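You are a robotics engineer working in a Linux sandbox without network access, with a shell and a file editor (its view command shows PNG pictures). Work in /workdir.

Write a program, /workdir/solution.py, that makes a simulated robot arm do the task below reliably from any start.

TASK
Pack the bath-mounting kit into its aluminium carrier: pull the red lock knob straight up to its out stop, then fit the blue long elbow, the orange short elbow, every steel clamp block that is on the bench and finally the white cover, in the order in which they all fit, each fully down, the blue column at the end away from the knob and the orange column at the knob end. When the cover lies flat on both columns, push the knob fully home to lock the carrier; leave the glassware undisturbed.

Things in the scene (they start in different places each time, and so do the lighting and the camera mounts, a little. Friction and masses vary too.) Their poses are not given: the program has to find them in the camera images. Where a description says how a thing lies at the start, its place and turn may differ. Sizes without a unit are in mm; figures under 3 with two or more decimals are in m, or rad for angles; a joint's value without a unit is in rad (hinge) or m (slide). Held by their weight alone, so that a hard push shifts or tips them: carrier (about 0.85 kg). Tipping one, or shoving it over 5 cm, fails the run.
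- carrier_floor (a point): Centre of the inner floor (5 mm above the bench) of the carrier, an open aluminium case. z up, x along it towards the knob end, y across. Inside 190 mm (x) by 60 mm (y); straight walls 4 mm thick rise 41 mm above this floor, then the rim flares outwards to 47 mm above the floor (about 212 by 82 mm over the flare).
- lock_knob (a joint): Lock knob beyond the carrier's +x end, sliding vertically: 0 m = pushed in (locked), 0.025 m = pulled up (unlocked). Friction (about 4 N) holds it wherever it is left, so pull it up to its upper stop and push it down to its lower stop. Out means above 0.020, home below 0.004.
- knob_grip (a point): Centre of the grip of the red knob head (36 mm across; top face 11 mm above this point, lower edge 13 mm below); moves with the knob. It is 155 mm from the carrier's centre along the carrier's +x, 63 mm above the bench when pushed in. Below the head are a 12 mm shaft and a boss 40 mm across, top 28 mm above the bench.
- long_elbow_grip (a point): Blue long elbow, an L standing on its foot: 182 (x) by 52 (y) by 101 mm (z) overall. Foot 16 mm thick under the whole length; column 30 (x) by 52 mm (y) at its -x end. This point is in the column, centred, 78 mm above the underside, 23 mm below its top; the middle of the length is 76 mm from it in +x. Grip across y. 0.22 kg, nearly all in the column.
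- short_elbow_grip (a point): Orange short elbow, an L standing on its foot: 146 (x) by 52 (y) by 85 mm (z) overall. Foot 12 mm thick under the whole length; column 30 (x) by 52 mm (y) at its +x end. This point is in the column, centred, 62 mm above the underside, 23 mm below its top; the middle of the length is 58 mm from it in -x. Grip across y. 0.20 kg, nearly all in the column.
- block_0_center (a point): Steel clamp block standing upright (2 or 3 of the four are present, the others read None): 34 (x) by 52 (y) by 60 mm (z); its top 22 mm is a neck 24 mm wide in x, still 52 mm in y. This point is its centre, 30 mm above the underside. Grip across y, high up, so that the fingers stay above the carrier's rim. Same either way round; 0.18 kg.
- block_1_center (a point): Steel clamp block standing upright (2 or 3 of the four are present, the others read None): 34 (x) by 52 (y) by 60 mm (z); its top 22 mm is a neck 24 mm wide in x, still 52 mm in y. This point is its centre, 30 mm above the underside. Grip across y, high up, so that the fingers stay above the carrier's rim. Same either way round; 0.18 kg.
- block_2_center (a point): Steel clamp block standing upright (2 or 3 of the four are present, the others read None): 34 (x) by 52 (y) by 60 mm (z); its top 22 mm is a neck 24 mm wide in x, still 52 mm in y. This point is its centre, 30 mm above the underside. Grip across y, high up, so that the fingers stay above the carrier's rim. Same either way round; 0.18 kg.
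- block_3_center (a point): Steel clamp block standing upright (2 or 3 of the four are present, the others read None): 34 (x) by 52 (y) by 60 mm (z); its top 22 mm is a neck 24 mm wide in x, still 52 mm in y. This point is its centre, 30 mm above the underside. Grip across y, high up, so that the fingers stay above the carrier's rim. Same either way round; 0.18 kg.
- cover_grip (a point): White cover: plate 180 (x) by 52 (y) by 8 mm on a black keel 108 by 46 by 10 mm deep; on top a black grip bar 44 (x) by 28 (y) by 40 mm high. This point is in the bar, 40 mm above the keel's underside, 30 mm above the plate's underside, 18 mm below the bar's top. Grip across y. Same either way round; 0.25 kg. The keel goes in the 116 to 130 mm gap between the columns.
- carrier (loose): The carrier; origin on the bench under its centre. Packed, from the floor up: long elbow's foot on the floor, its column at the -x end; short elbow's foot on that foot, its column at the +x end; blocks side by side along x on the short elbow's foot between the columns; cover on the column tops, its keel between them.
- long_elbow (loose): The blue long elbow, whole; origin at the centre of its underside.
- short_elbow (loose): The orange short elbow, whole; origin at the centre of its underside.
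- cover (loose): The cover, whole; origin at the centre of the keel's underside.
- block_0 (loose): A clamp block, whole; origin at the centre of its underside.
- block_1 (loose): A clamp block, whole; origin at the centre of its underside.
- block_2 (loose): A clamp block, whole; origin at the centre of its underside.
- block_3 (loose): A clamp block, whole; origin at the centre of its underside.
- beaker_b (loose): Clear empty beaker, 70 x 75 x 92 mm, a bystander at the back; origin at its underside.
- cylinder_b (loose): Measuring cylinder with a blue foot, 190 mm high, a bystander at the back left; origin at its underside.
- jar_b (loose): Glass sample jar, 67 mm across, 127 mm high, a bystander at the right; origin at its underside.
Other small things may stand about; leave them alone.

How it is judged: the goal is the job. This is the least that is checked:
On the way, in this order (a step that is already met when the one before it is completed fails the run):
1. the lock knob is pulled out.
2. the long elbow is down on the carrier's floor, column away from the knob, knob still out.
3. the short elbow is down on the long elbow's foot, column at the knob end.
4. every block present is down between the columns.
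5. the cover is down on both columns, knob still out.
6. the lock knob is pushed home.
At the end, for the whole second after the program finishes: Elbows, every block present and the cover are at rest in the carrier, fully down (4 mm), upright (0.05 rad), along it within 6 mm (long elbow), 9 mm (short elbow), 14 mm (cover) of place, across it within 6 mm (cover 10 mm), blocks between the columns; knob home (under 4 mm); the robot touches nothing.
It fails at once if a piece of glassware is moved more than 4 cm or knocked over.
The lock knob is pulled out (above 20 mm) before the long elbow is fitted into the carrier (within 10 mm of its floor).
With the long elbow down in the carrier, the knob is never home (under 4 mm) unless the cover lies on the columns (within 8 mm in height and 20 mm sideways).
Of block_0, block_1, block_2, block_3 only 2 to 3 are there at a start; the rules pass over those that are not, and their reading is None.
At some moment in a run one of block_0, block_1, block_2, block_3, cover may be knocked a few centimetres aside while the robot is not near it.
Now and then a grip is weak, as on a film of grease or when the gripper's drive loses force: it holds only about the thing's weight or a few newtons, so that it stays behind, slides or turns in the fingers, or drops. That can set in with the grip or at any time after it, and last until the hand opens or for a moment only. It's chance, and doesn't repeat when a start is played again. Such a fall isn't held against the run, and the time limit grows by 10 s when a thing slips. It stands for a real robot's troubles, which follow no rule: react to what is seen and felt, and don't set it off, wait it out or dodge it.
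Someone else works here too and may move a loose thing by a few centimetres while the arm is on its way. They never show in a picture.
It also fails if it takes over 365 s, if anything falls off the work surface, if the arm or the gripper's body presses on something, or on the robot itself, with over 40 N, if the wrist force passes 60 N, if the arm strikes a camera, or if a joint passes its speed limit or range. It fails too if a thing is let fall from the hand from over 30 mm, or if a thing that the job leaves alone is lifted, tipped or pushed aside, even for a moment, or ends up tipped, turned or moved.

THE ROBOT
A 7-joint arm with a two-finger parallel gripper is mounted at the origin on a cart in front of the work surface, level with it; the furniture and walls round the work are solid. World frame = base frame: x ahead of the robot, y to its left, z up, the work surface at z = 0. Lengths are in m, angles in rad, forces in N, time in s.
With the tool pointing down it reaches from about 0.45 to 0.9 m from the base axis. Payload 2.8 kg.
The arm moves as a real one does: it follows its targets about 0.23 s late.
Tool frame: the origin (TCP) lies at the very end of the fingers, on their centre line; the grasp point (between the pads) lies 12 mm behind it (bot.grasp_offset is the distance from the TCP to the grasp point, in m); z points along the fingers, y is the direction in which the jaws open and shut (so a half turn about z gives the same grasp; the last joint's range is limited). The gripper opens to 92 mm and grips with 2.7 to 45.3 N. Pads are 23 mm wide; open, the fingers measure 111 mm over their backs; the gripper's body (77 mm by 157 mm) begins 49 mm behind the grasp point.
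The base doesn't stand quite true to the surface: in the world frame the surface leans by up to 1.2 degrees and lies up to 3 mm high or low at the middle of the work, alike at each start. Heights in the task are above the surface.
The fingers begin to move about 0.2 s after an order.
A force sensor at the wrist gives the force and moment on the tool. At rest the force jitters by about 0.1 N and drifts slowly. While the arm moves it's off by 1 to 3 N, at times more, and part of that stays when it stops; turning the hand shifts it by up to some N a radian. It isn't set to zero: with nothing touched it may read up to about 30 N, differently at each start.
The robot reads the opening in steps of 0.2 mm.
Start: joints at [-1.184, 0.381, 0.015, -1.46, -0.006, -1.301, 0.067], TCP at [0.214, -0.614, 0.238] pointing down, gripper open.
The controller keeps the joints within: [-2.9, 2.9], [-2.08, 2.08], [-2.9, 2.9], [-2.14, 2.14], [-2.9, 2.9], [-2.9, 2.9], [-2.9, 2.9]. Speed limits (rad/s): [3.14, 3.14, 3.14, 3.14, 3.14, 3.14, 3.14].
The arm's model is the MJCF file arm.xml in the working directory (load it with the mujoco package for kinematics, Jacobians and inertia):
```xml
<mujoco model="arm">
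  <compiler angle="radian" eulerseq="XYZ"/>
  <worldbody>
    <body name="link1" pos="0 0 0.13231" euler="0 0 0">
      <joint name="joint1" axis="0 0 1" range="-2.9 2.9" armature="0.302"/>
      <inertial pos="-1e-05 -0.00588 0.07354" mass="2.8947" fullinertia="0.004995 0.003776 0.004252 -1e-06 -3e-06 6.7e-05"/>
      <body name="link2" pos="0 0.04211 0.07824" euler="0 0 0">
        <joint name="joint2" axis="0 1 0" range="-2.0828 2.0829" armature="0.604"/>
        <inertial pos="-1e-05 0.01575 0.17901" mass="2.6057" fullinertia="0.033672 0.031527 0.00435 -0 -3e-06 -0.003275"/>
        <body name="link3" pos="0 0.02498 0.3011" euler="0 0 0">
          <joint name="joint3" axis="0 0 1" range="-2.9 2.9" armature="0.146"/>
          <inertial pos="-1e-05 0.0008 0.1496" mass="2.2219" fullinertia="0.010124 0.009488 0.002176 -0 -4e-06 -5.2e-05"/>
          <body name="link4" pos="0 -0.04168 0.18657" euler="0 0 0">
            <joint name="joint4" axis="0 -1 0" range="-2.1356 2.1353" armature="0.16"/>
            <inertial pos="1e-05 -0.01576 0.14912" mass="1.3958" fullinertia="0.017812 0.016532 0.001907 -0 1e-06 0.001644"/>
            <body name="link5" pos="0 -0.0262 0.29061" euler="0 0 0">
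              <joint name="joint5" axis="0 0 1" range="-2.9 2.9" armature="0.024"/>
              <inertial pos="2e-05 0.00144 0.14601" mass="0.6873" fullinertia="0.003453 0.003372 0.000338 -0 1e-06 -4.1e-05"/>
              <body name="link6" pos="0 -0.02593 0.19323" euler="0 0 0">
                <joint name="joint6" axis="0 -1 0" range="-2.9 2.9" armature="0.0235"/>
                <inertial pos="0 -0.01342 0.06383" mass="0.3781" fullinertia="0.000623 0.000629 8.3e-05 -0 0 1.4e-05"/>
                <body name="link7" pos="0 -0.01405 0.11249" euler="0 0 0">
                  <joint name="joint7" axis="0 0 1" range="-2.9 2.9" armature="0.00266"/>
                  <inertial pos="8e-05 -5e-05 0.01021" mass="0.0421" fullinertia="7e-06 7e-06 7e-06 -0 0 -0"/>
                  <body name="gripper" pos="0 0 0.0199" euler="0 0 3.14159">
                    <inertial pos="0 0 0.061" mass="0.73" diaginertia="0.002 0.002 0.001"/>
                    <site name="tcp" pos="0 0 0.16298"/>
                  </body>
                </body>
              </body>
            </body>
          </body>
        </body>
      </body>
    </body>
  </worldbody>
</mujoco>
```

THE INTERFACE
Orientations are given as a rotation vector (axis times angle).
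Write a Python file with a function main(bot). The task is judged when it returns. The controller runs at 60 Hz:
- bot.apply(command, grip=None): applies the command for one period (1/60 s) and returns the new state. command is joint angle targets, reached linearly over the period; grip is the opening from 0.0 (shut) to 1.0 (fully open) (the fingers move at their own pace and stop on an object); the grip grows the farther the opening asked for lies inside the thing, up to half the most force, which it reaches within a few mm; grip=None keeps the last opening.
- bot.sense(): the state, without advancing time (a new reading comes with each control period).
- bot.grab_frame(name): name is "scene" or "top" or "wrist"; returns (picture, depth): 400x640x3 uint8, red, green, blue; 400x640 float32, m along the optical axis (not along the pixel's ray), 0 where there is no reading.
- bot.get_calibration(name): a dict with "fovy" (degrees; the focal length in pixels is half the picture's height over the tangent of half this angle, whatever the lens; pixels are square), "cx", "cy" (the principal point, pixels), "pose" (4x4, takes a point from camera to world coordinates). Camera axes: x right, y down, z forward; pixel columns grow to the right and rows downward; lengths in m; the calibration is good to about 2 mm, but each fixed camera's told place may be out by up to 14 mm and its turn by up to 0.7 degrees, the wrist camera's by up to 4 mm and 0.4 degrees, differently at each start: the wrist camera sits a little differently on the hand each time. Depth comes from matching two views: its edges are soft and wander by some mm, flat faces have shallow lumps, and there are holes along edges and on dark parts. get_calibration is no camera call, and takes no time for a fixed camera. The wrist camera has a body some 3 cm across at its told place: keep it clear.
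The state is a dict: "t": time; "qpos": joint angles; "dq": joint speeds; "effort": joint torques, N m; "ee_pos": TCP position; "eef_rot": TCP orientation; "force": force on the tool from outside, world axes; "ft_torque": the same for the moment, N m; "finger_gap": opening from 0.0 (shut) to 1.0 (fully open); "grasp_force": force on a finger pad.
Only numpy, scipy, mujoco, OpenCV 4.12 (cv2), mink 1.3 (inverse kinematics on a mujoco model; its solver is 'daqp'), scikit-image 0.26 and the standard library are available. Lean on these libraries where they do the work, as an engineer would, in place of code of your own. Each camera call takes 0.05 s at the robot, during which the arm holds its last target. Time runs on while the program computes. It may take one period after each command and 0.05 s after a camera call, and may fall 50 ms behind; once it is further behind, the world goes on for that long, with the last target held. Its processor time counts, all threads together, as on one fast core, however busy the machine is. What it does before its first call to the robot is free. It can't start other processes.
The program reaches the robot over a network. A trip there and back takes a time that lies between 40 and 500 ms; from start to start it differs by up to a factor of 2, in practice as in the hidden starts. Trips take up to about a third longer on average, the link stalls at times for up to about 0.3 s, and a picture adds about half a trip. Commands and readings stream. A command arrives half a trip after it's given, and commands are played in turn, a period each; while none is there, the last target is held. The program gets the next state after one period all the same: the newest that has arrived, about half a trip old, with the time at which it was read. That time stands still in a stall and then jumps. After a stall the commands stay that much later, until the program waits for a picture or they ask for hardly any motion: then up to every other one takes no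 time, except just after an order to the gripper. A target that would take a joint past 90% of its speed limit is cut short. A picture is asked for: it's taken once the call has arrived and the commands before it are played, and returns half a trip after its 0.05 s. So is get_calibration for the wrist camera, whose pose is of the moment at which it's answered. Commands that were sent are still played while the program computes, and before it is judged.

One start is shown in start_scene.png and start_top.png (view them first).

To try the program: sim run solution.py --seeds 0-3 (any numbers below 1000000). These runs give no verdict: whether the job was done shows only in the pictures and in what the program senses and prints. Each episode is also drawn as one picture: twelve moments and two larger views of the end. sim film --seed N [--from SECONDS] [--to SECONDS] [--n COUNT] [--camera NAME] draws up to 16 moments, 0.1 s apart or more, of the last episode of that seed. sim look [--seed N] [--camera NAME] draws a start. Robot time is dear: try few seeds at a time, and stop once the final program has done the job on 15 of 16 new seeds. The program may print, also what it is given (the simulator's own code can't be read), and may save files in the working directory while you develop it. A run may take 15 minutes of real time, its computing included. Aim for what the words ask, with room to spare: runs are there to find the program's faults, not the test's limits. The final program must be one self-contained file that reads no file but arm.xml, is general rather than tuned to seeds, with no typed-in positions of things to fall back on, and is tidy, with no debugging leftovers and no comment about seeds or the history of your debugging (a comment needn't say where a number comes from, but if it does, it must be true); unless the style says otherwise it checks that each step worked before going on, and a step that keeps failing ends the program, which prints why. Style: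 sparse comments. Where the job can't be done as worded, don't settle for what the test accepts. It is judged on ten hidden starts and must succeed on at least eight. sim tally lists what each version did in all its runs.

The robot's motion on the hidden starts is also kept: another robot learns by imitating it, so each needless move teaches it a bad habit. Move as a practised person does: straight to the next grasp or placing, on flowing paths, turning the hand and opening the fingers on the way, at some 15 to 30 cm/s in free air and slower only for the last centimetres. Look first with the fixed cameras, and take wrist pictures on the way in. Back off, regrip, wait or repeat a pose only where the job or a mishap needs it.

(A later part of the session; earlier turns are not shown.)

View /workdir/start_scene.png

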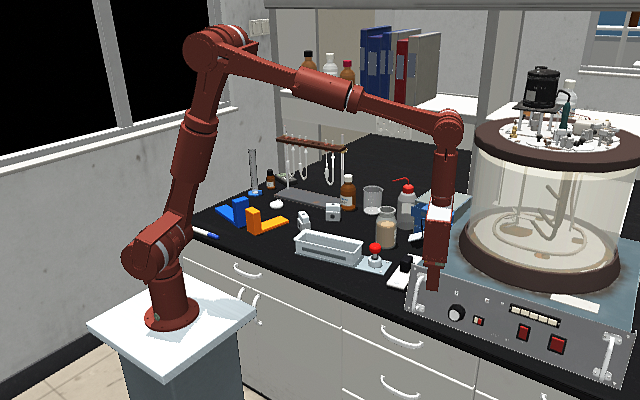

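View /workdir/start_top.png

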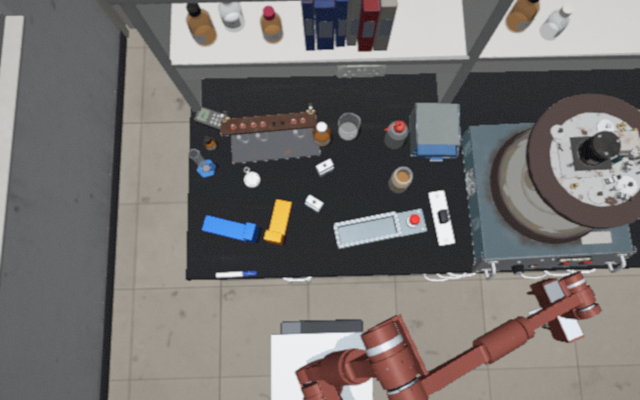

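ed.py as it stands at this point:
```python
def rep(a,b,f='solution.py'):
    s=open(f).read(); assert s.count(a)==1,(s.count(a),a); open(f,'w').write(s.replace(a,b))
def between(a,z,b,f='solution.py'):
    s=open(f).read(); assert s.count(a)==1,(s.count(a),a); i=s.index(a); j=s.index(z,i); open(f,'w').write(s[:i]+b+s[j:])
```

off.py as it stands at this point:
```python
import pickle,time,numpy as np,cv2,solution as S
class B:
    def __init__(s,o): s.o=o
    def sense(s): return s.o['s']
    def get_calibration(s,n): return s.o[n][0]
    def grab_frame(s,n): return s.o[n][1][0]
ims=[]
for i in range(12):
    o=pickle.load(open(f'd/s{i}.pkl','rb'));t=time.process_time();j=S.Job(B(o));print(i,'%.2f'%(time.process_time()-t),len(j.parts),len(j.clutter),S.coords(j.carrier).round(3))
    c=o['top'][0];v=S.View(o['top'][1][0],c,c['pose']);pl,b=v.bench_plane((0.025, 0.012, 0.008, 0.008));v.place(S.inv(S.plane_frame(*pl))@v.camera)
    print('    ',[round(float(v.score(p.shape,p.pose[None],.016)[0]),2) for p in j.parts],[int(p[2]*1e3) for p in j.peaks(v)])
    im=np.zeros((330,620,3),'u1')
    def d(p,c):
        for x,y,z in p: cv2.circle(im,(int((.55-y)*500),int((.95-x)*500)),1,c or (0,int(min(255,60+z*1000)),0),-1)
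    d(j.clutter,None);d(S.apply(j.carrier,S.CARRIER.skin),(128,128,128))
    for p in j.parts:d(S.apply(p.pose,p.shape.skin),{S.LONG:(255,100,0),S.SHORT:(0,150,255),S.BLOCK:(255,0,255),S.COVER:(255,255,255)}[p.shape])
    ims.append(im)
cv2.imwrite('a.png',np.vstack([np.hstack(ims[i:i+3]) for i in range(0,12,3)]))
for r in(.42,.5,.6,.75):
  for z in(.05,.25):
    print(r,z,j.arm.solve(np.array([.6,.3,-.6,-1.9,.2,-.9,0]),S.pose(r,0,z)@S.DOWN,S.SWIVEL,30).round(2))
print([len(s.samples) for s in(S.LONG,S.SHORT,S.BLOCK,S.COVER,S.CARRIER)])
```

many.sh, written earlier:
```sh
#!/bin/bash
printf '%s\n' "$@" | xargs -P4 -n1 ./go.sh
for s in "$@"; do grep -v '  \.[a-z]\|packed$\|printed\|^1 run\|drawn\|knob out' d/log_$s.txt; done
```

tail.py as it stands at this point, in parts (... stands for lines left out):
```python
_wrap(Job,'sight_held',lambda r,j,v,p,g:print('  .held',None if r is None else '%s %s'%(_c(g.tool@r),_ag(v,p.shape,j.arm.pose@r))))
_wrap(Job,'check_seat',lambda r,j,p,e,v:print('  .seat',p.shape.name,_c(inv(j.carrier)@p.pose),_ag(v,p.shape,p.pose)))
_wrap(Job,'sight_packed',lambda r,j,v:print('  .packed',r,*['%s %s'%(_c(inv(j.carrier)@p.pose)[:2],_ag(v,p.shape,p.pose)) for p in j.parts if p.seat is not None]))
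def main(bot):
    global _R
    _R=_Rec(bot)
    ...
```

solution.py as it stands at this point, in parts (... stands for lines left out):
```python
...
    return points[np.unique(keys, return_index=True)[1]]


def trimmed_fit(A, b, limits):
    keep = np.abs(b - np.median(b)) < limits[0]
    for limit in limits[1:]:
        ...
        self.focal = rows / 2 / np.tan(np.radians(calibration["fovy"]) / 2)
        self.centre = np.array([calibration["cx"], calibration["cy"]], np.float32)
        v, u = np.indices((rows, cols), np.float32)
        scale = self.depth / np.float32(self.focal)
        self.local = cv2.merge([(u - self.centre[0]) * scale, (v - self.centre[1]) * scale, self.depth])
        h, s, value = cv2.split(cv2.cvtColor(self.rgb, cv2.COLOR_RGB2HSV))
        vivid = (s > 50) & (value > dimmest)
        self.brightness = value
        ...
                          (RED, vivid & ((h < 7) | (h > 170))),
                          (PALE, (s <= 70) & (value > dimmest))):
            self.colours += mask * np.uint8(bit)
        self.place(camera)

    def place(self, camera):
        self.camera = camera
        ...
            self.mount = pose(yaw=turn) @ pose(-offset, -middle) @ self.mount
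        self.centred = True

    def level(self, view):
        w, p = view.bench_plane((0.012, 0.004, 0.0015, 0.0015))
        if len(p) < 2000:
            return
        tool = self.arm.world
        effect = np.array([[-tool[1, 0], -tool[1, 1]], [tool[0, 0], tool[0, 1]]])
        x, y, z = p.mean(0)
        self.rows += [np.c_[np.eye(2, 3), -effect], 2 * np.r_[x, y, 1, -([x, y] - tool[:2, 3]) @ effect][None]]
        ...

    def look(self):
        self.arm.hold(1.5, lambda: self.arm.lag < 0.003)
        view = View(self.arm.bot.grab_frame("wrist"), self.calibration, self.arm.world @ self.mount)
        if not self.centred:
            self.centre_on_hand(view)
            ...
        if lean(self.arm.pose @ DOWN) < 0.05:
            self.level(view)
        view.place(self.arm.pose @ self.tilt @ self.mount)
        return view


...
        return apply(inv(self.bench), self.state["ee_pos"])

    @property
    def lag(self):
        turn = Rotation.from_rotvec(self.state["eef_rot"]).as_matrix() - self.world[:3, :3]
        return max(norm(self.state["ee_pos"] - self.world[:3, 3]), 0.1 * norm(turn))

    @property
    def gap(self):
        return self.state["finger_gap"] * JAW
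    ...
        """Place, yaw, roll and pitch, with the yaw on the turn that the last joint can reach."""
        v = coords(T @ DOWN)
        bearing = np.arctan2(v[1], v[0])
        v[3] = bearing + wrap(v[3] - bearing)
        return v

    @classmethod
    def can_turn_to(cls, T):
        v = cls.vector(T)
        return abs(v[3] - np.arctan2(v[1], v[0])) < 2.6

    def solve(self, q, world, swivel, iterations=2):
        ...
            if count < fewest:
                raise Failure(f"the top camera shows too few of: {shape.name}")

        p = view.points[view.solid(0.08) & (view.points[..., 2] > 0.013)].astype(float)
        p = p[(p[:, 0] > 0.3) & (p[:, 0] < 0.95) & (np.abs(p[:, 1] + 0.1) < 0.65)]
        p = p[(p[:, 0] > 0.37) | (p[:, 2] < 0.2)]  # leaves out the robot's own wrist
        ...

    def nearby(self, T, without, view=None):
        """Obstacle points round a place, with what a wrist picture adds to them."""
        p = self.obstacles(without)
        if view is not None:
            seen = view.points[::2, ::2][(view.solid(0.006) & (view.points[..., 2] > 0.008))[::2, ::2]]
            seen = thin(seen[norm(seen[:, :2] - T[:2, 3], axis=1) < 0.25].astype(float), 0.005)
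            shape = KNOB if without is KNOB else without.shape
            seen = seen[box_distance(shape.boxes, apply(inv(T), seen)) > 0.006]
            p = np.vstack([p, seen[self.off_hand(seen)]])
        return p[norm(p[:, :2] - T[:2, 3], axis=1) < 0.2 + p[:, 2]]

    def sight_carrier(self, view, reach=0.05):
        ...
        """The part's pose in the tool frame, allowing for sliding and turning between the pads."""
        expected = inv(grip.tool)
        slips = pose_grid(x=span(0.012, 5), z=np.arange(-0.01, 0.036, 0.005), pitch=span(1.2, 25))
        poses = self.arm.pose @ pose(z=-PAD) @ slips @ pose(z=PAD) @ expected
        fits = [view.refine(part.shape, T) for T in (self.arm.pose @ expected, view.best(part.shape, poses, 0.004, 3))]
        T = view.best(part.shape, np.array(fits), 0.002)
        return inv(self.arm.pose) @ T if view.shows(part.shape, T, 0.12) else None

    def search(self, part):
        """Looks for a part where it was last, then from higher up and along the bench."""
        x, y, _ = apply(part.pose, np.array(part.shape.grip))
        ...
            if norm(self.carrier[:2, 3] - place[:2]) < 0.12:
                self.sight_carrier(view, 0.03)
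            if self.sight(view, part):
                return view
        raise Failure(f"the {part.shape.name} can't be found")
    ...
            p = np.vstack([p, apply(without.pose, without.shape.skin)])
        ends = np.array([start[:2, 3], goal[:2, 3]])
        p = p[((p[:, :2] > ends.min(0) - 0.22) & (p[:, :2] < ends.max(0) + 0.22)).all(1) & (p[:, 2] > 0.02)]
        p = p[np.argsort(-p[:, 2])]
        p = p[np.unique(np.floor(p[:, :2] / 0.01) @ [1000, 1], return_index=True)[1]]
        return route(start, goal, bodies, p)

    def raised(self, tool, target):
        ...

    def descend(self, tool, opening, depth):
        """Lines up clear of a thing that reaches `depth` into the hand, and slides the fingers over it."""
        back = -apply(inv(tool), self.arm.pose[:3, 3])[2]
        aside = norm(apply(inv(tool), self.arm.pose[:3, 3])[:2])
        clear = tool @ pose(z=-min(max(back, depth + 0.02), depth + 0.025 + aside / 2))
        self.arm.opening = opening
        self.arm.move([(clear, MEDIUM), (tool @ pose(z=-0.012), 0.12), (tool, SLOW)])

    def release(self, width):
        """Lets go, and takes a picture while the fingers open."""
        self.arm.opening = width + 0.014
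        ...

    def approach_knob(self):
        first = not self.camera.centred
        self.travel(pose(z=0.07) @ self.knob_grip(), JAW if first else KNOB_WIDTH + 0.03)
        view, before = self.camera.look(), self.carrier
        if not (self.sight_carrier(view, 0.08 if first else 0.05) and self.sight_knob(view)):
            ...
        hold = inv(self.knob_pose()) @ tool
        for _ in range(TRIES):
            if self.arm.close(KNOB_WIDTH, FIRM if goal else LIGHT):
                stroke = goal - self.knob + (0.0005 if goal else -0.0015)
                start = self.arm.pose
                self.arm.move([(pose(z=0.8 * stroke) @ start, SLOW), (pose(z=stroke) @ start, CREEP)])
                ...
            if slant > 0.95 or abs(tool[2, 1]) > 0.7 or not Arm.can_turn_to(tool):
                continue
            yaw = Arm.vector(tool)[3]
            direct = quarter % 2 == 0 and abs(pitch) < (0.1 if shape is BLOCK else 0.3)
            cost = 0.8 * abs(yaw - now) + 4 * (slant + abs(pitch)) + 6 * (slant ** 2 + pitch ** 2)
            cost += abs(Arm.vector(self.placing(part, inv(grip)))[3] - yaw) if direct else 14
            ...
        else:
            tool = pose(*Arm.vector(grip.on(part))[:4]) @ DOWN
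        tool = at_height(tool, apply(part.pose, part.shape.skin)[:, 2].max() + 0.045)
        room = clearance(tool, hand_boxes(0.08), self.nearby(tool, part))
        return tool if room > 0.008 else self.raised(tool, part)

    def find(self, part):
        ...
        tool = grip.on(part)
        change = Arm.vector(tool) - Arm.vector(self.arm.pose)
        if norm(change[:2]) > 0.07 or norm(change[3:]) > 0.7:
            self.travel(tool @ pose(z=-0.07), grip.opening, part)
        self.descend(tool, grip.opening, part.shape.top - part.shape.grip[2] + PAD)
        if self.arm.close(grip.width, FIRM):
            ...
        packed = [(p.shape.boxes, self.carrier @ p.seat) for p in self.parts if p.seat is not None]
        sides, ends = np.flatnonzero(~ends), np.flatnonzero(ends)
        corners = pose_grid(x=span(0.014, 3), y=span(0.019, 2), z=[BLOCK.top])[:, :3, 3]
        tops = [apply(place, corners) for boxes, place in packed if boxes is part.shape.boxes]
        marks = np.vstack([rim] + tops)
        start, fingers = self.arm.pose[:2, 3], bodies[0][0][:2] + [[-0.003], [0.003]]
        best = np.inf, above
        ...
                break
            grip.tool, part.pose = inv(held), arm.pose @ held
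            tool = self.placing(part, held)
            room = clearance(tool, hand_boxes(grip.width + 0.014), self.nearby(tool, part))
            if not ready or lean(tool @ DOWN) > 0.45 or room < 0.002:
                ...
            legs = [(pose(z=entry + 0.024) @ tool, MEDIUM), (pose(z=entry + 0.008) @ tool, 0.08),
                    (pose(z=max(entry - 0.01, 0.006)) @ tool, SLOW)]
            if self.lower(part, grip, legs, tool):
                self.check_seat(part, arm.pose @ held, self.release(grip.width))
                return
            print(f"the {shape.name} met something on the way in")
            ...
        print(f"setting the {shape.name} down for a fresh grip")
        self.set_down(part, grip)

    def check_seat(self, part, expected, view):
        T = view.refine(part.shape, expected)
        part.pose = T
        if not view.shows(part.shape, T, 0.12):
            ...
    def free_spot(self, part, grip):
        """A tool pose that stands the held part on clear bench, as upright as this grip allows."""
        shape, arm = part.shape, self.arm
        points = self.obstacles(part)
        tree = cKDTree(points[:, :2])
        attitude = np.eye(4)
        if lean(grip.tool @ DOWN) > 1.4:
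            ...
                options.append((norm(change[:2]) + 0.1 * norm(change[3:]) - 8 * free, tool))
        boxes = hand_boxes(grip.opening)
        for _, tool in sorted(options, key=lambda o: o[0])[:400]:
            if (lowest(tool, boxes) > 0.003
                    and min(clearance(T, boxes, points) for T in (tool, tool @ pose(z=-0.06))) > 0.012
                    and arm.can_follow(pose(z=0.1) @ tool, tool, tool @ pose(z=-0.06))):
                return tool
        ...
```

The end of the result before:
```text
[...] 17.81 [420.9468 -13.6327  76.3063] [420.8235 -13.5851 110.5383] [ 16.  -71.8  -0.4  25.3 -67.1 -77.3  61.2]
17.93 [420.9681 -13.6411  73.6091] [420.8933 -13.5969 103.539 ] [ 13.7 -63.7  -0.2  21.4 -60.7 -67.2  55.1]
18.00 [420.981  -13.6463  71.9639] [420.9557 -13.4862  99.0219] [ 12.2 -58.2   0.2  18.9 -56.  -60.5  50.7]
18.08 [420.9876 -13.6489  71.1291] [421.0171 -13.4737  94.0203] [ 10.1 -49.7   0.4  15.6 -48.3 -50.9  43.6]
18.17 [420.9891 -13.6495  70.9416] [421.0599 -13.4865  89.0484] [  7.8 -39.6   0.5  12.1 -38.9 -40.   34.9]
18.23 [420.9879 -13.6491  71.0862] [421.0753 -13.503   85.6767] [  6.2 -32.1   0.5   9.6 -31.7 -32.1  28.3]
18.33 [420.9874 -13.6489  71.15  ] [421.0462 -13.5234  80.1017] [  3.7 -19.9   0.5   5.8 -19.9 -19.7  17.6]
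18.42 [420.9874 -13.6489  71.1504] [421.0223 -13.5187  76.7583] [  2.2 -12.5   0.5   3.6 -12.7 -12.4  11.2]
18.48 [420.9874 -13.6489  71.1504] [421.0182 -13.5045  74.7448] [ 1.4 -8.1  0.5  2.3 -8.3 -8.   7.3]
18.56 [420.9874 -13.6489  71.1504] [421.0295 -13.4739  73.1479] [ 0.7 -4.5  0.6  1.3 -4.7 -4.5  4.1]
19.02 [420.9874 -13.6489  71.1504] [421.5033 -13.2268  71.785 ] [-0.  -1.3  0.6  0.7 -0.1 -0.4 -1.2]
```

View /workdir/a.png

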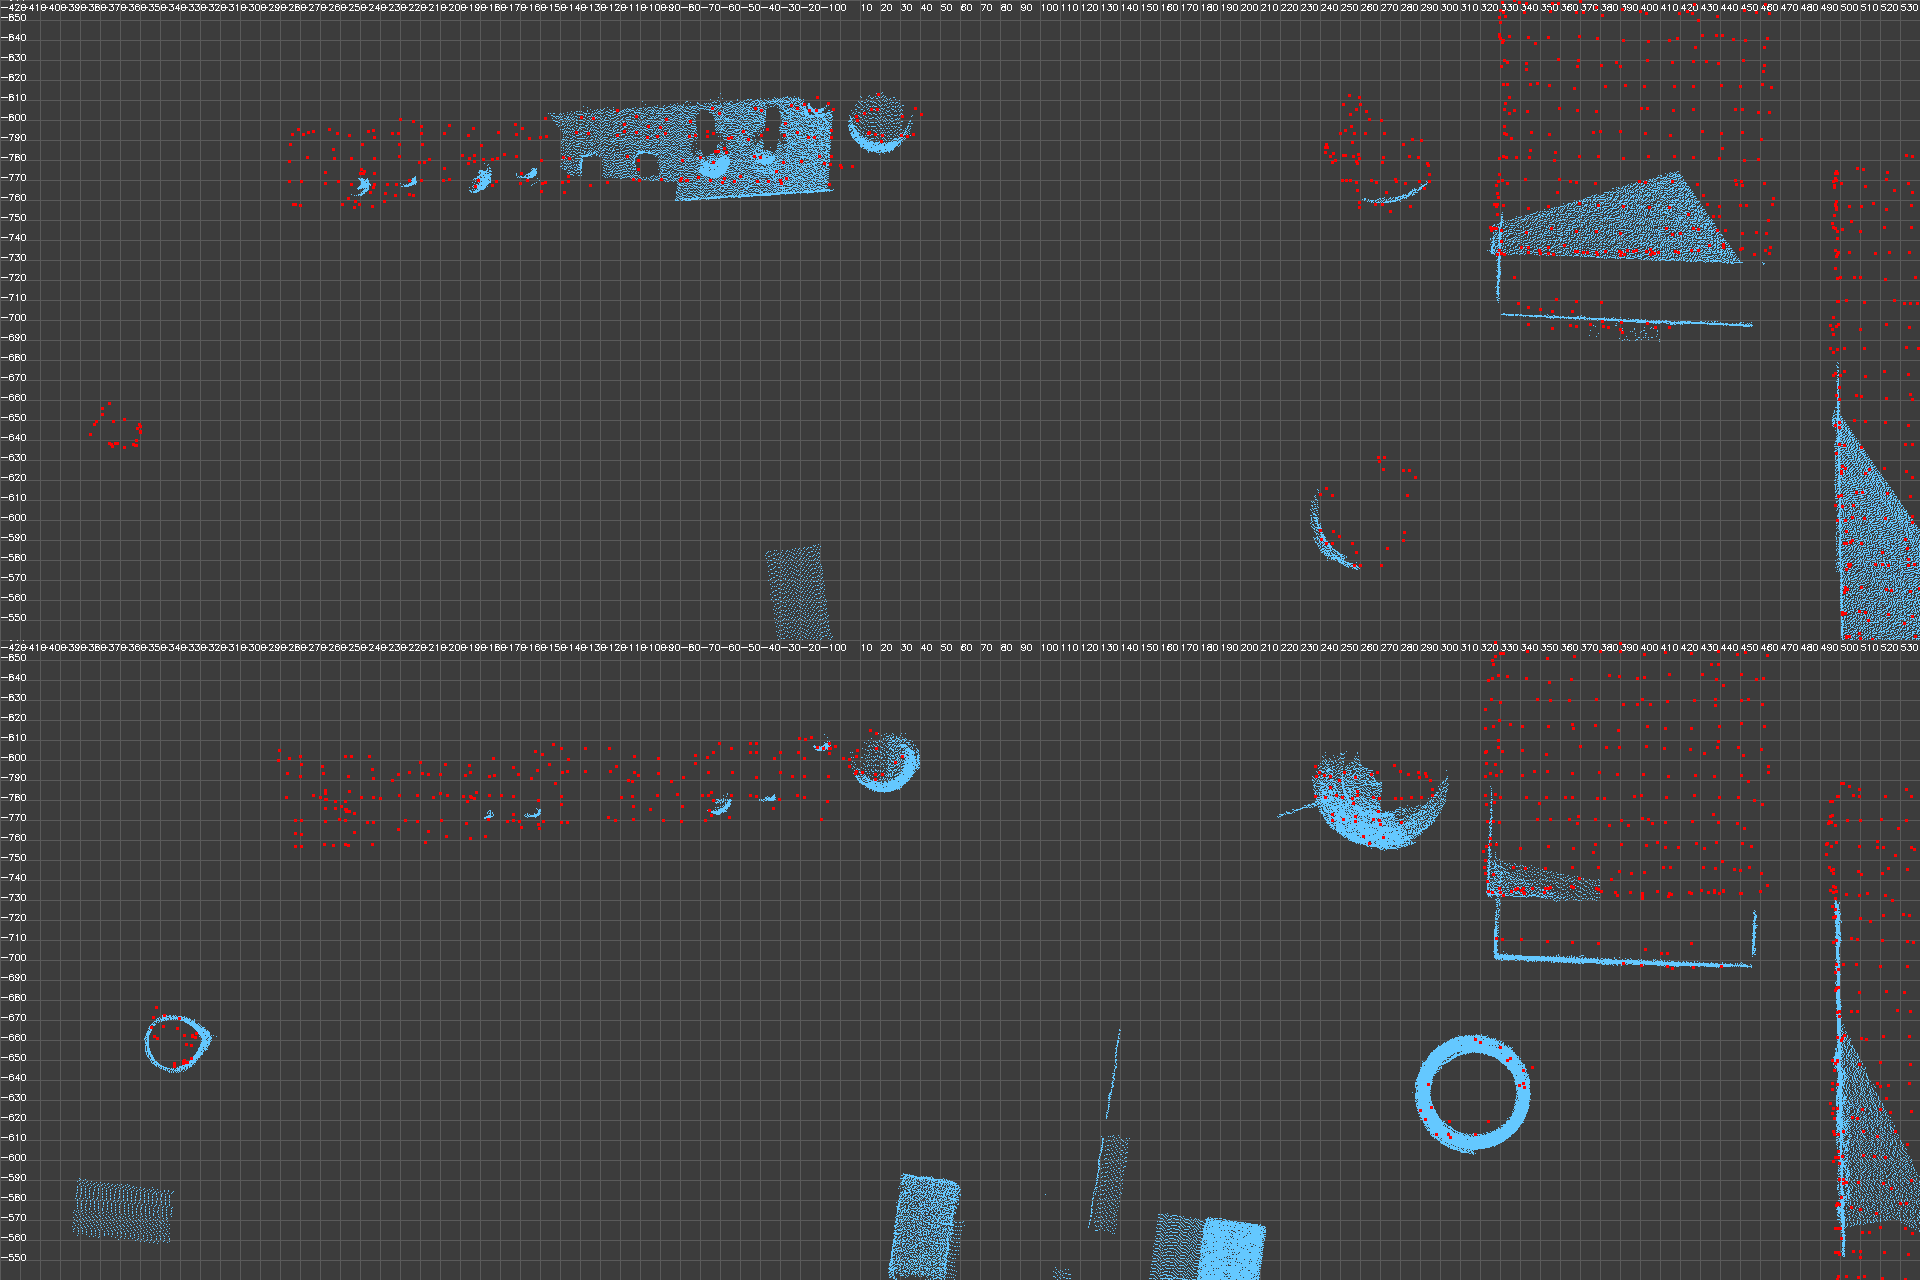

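```bash
cd /workdir; python - <<'E'
from ed import *
between("        p = view.points[view.solid(0.08)","    def peaks",'''        self.clutter = self.map_clutter(view)

    def map_clutter(self, view):
        """The tops of all other things, grown a little as the depth's edges are soft."""
        nearest = cv2.erode(np.where(view.solid(0.08), view.depth, np.float32(9)), np.ones((5, 5), np.uint8))
        p = apply(view.camera, (view.rays * nearest[..., None])[nearest < 9])
        p = p[(p[:, 2] > 0.025) | ((p[:, 2] > 0) & (view.brightness[nearest < 9] > 100))]
        p = p[(p[:, 0] > 0.3) & (p[:, 0] < 0.87) & (np.abs(p[:, 1] + 0.1) < 0.65)]
        p = p[(p[:, 0] > 0.37) | (p[:, 2] < 0.2)]  # leaves out the robot's own wrist
        eye = view.camera[:3, 3]
        for shape, T in [(CARRIER, self.carrier)] + [(part.shape, part.pose) for part in self.parts]:
            own = (norm(p[:, :2] - T[:2, 3], axis=1) < 0.25) & (p[:, 2] < shape.boxes[:, 1, 2].max() + 0.02)
            own[own] = hidden(shape.boxes + [[-0.016], [0.016]], T, eye, eye + 1.03 * (p[own] - eye))
            p = p[~own]
        return tops(p, 0.006)

''')
rep('''        scale = self.depth / np.float32(self.focal)
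        self.local = cv2.merge([(u - self.centre[0]) * scale, (v - self.centre[1]) * scale, self.depth])
''','''        focal = np.float32(self.focal)
        self.rays = cv2.merge([(u - self.centre[0]) / focal, (v - self.centre[1]) / focal, np.ones_like(u)])
        self.local = self.rays * self.depth[..., None]
''')
rep("def trimmed_fit",'''def tops(points, cell):
    """The highest point of each cell of the bench."""
    points = points[np.argsort(-points[:, 2])]
    return points[np.unique(np.floor(points[:, :2] / cell) @ [1000, 1], return_index=True)[1]]


def pillars(points):
    """The points with copies below them: what clears these can also be lowered and lifted past them."""
    copies = (points - np.arange(0, 0.5, 0.045)[:, None, None] * [0, 0, 1]).reshape(-1, 3)
    return copies[copies[:, 2] > 0]


def trimmed_fit''')
rep('''        p = p[np.argsort(-p[:, 2])]
        p = p[np.unique(np.floor(p[:, :2] / 0.01) @ [1000, 1], return_index=True)[1]]
        return route(start, goal, bodies, p)''','''        return route(start, goal, bodies, tops(p, 0.01))''')
rep('''        tops = [apply(place, corners) for boxes, place in packed if boxes is part.shape.boxes]
        marks = np.vstack([rim] + tops)''','''        marks = np.vstack([rim] + [apply(place, corners) for boxes, place in packed if boxes is part.shape.boxes])''')
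rep('''        p = self.obstacles(without)
        if view is not None:''','''        p = self.obstacles(without)
        p = p[norm(p[:, :2] - T[:2, 3], axis=1) < 0.21 + lean(T) * p[:, 2] / 2]
        if view is not None:''')
rep("        return p[norm(p[:, :2] - T[:2, 3], axis=1) < 0.2 + p[:, 2]]","        return np.vstack([p[p[:, 2] <= 0.16], pillars(p[p[:, 2] > 0.16])])")
rep("room = clearance(tool, hand_boxes(0.08), self.nearby(tool, part))\n        return tool if room > 0.008","room = clearance(tool, hand_boxes(0.08), self.nearby(part.pose, part))\n        return tool if room > 0.008")
rep("self.nearby(tool, part))","self.nearby(tool @ held, part))")
rep("        points = self.obstacles(part)\n        tree = cKDTree(points[:, :2])","        points = self.obstacles(part)\n        tree, points = cKDTree(points[:, :2]), pillars(tops(points, 0.01))")
rep("min(clearance(T, boxes, points) for T in (tool, tool @ pose(z=-0.06))) > 0.012","min(clearance(T, boxes, near) for T in (tool, tool @ pose(z=-0.06))) > 0.025")
rep("            if (lowest(tool, boxes) > 0.003\n","            near = points[norm(points[:, :2] - apply(tool, np.array([0, 0, -0.2]))[:2], axis=1) < 0.28]\n            if (lowest(tool, boxes) > 0.003\n")
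rep("        v[3] = bearing + wrap(v[3] - bearing)","        v[3] = bearing - 0.15 + wrap(v[3] - bearing + 0.15)")
rep("        return abs(v[3] - np.arctan2(v[1], v[0])) < 2.6","        return np.interp(norm(v[:2]), [0.42, 0.6], [-2.65, -2.93]) < v[3] - np.arctan2(v[1], v[0]) < 2.55")
rep("abs(pitch) < (0.1 if shape is BLOCK else 0.3)","abs(pitch) < 0.3")
rep("pose(z=0.07) @ self.knob_grip()","pose(z=0.058) @ self.knob_grip()")
between("        back = -apply(inv(tool)","    def release",'''        jaw = tool[:3, 1]
        up = np.array([0, 0, 1]) - jaw[2] * jaw if lean(tool @ DOWN) < 0.3 else -tool[:3, 2]
        offset = self.arm.pose[:3, 3] - tool[:3, 3]
        back = min(max(offset @ up, depth + 0.02), depth + 0.025 + norm(np.cross(offset, up)) / 2)
        self.arm.opening = opening
        self.arm.move([(pose(*back * up) @ tool, MEDIUM), (pose(*0.012 * up) @ tool, 0.12), (tool, SLOW)])

''')
rep("            self.travel(tool @ pose(z=-0.07), grip.opening, part)","            ahead = pose(z=0.07) @ tool if lean(tool @ DOWN) < 0.3 else tool @ pose(z=-0.07)\n            self.travel(ahead, grip.opening, part)")
# measured pose for pictures
rep('''    @property
    def lag(self):
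        turn = Rotation.from_rotvec(self.state["eef_rot"]).as_matrix() - self.world[:3, :3]
        return max(norm(self.state["ee_pos"] - self.world[:3, 3]), 0.1 * norm(turn))
''','''    @property
    def measured(self):
        T = pose(*self.state["ee_pos"])
        T[:3, :3] = Rotation.from_rotvec(self.state["eef_rot"]).as_matrix()
        return T

    @property
    def lag(self):
        error = self.measured - self.world
        return max(norm(error[:3, 3]), 0.1 * norm(error[:3, :3]))
''')
between("        view = View(self.arm.bot.grab_frame","        return view",'''        frame = self.arm.bot.grab_frame("wrist")
        self.arm.state = self.arm.bot.sense()
        tool = self.arm.measured
        view = View(frame, self.calibration, tool @ self.mount)
        if not self.centred:
            self.centre_on_hand(view)
            view.place(tool @ self.mount)
        if lean(tool @ DOWN) < 0.05:
            self.level(view, tool)
        view.place(inv(self.arm.bench) @ tool @ self.tilt @ self.mount)
        view.tool = inv(self.arm.bench) @ tool
''')
rep("    def level(self, view):","    def level(self, view, tool):")
rep("        tool = self.arm.world\n","")
rep("        self.place(camera)\n","        self.tool = None  # where the hand was, for a wrist picture\n        self.place(camera)\n")
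between("        poses = self.arm.pose @ pose(z=-PAD)","    def search",'''        poses = view.tool @ pose(z=-PAD) @ slips @ pose(z=PAD) @ expected
        fits = [view.refine(part.shape, T) for T in (view.tool @ expected, view.best(part.shape, poses, 0.004, 3))]
        T = view.best(part.shape, np.array(fits), 0.002)
        return inv(view.tool) @ T if view.shows(part.shape, T, 0.12) else None

''')
rep("self.check_seat(part, arm.pose @ held,","self.check_seat(part, held,")
rep("def check_seat(self, part, expected, view):\n        T = view.refine(part.shape, expected)","def check_seat(self, part, held, view):\n        T = view.refine(part.shape, view.tool @ held)")
rep("(0.0005 if goal else -0.0015)","(0.0005 if goal else -0.001)")
rep("def main(bot):","_wrap(Job,'grasp',lambda g,j,p,v:g and print('  .grip' if g.direct and g.aside==0 and abs(coords(g.tool@DOWN)[5])<.01 else 'GRIP',p.shape.name,_c(g.tool@DOWN),round(g.opening,3),g.aside,g.direct))\ndef main(bot):",'tail.py')
E
python off.py | grep -v '^0\.\|^ ' ; ./many.sh 3 4 7 11;  grep -h '\.seat' d/log_{3,4,7,11}.txt
```

View /workdir/a.png

```text
0 0.63 5 5785 [ 0.563 -0.143  0.    -1.728  0.     0.   ]
1 0.70 5 6109 [ 0.439 -0.019  0.    -1.43   0.     0.   ]
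2 0.56 6 5803 [ 0.565 -0.116  0.    -1.712  0.     0.   ]
3 0.58 5 5683 [ 0.547 -0.04   0.    -1.528  0.     0.   ]
4 0.49 5 5854 [ 0.409  0.01   0.    -1.744  0.     0.   ]
5 0.47 5 5809 [ 0.43  -0.026  0.    -1.654  0.     0.   ]
6 0.63 6 5762 [ 0.423 -0.097  0.    -1.604  0.     0.   ]
7 0.55 5 5756 [ 0.479 -0.054  0.    -1.654  0.     0.   ]
8 0.62 6 5790 [ 0.423 -0.02   0.    -1.454  0.     0.   ]
9 0.61 6 5793 [ 0.468  0.024  0.    -1.464  0.     0.   ]
10 0.56 5 5856 [ 0.491  0.069  0.    -1.707  0.     0.   ]
11 0.62 5 5902 [ 0.408 -0.014  0.    -1.744  0.     0.   ]
[393, 414, 309, 479, 392]
seed 3: ran (72.03 s, 0.3 s of it while the program computed)
  peaks (forces smoothed over 0.04 s; joint_speed as a share of its limit): {'wrist_N': 10.64, 'joint_speed': 0.55}; upsets: ['long_elbow was moved 25 mm at 2.1 s', 'cover knocked at 34.4 s']
     70.2 knob home: the kit is packed and locked
seed 4: ran (64.88 s, 0.37 s of it while the program computed)
  peaks (forces smoothed over 0.04 s; joint_speed as a share of its limit): {'wrist_N': 13.74, 'joint_speed': 0.64}
     42.2 GRIP block [  3.    0.   29.9  -0.    0.  -15. ] 0.08 0 True
     63.2 knob home: the kit is packed and locked
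seed 7: ran (67.17 s, 0.42 s of it while the program computed)
  peaks (forces smoothed over 0.04 s; joint_speed as a share of its limit): {'wrist_N': 11.34, 'joint_speed': 0.53}; upsets: ['block_1 knocked at 31.2 s']
     11.6 GRIP long elbow [-76.9   0.   72.6 180.    0.  -15. ] 0.084 0.012 True
     23.3 GRIP short elbow [ 58.9   0.   56.6  -0.    0.  -15. ] 0.08 0 True
     65.3 knob home: the kit is packed and locked
seed 11: ran (66.23 s, 0.33 s of it while the program computed)
  peaks (forces smoothed over 0.04 s; joint_speed as a share of its limit): {'wrist_N': 11.77, 'joint_speed': 0.6}; upsets: ['cover knocked at 24.0 s']
     64.4 knob home: the kit is packed and locked
     18.4   .seat long elbow [-0.5 -0.7  5.2 -0.3 -0.3  0.1] 0.39/0.01
     29.1   .seat short elbow [17.1 -0.1 21.6  0.1  0.1  0. ] 0.99/0.01
     39.6   .seat block [-28.1  -0.1  33.6  -0.5  -0.1   0.6] 0.83/0.07
     51.1   .seat block [  24.7    0.3   34.1 -179.6   -0.2    0.1] 0.73/0.04
     63.7   .seat cover [  0.7  -0.2  96.6 180.   -0.2  -0.1] 0.59/0.02
     16.8   .seat long elbow [-1.3  0.4  5.2  0.1  0.2  0.2] 0.33/0.00
     28.1   .seat short elbow [17.4 -0.4 21.7  0.3 -0.   0.1] 0.40/0.00
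     37.6   .seat block [ -26.8    3.2   33.1 -179.1   -0.7   -0. ] 0.85/0.06
     48.2   .seat block [  24.8   -0.7   33.5 -178.7    0.1    0.3] 0.82/0.02
     56.9   .seat cover [ -0.7  -1.6  95.7 178.8  -0.   -0.1] 0.54/0.03
     18.4   .seat long elbow [-0.8 -0.5  5.6 -0.3  0.  -0. ] 0.37/0.00
     30.1   .seat short elbow [16.3 -0.3 21.7  0.8  0.2  0.1] 0.43/0.00
     39.7   .seat block [ -27.7    0.1   33.6 -179.5    0.1   -0.3] 0.82/0.08
     49.7   .seat block [  24.2    1.2   33.5 -179.6   -0.1    0.4] 0.76/0.03
     59.0   .seat cover [ -2.    0.   96.2 179.9  -0.    0. ] 0.60/0.03
     17.8   .seat long elbow [-1.   0.   5.1  0.2 -0.1  0.2] 0.38/0.00
     27.9   .seat short elbow [17.4 -0.  21.9 -0.1 -0.1  0.2] 0.46/0.00
     37.6   .seat block [ -27.1   -0.4   33.3 -179.8    0.2   -0.1] 0.87/0.04
     48.2   .seat block [  24.9    1.    33.2 -179.8    0.2   -0. ] 0.75/0.00
     58.0   .seat cover [ -1.1   0.2  96.2 180.    0.1   0.3] 0.59/0.03
```

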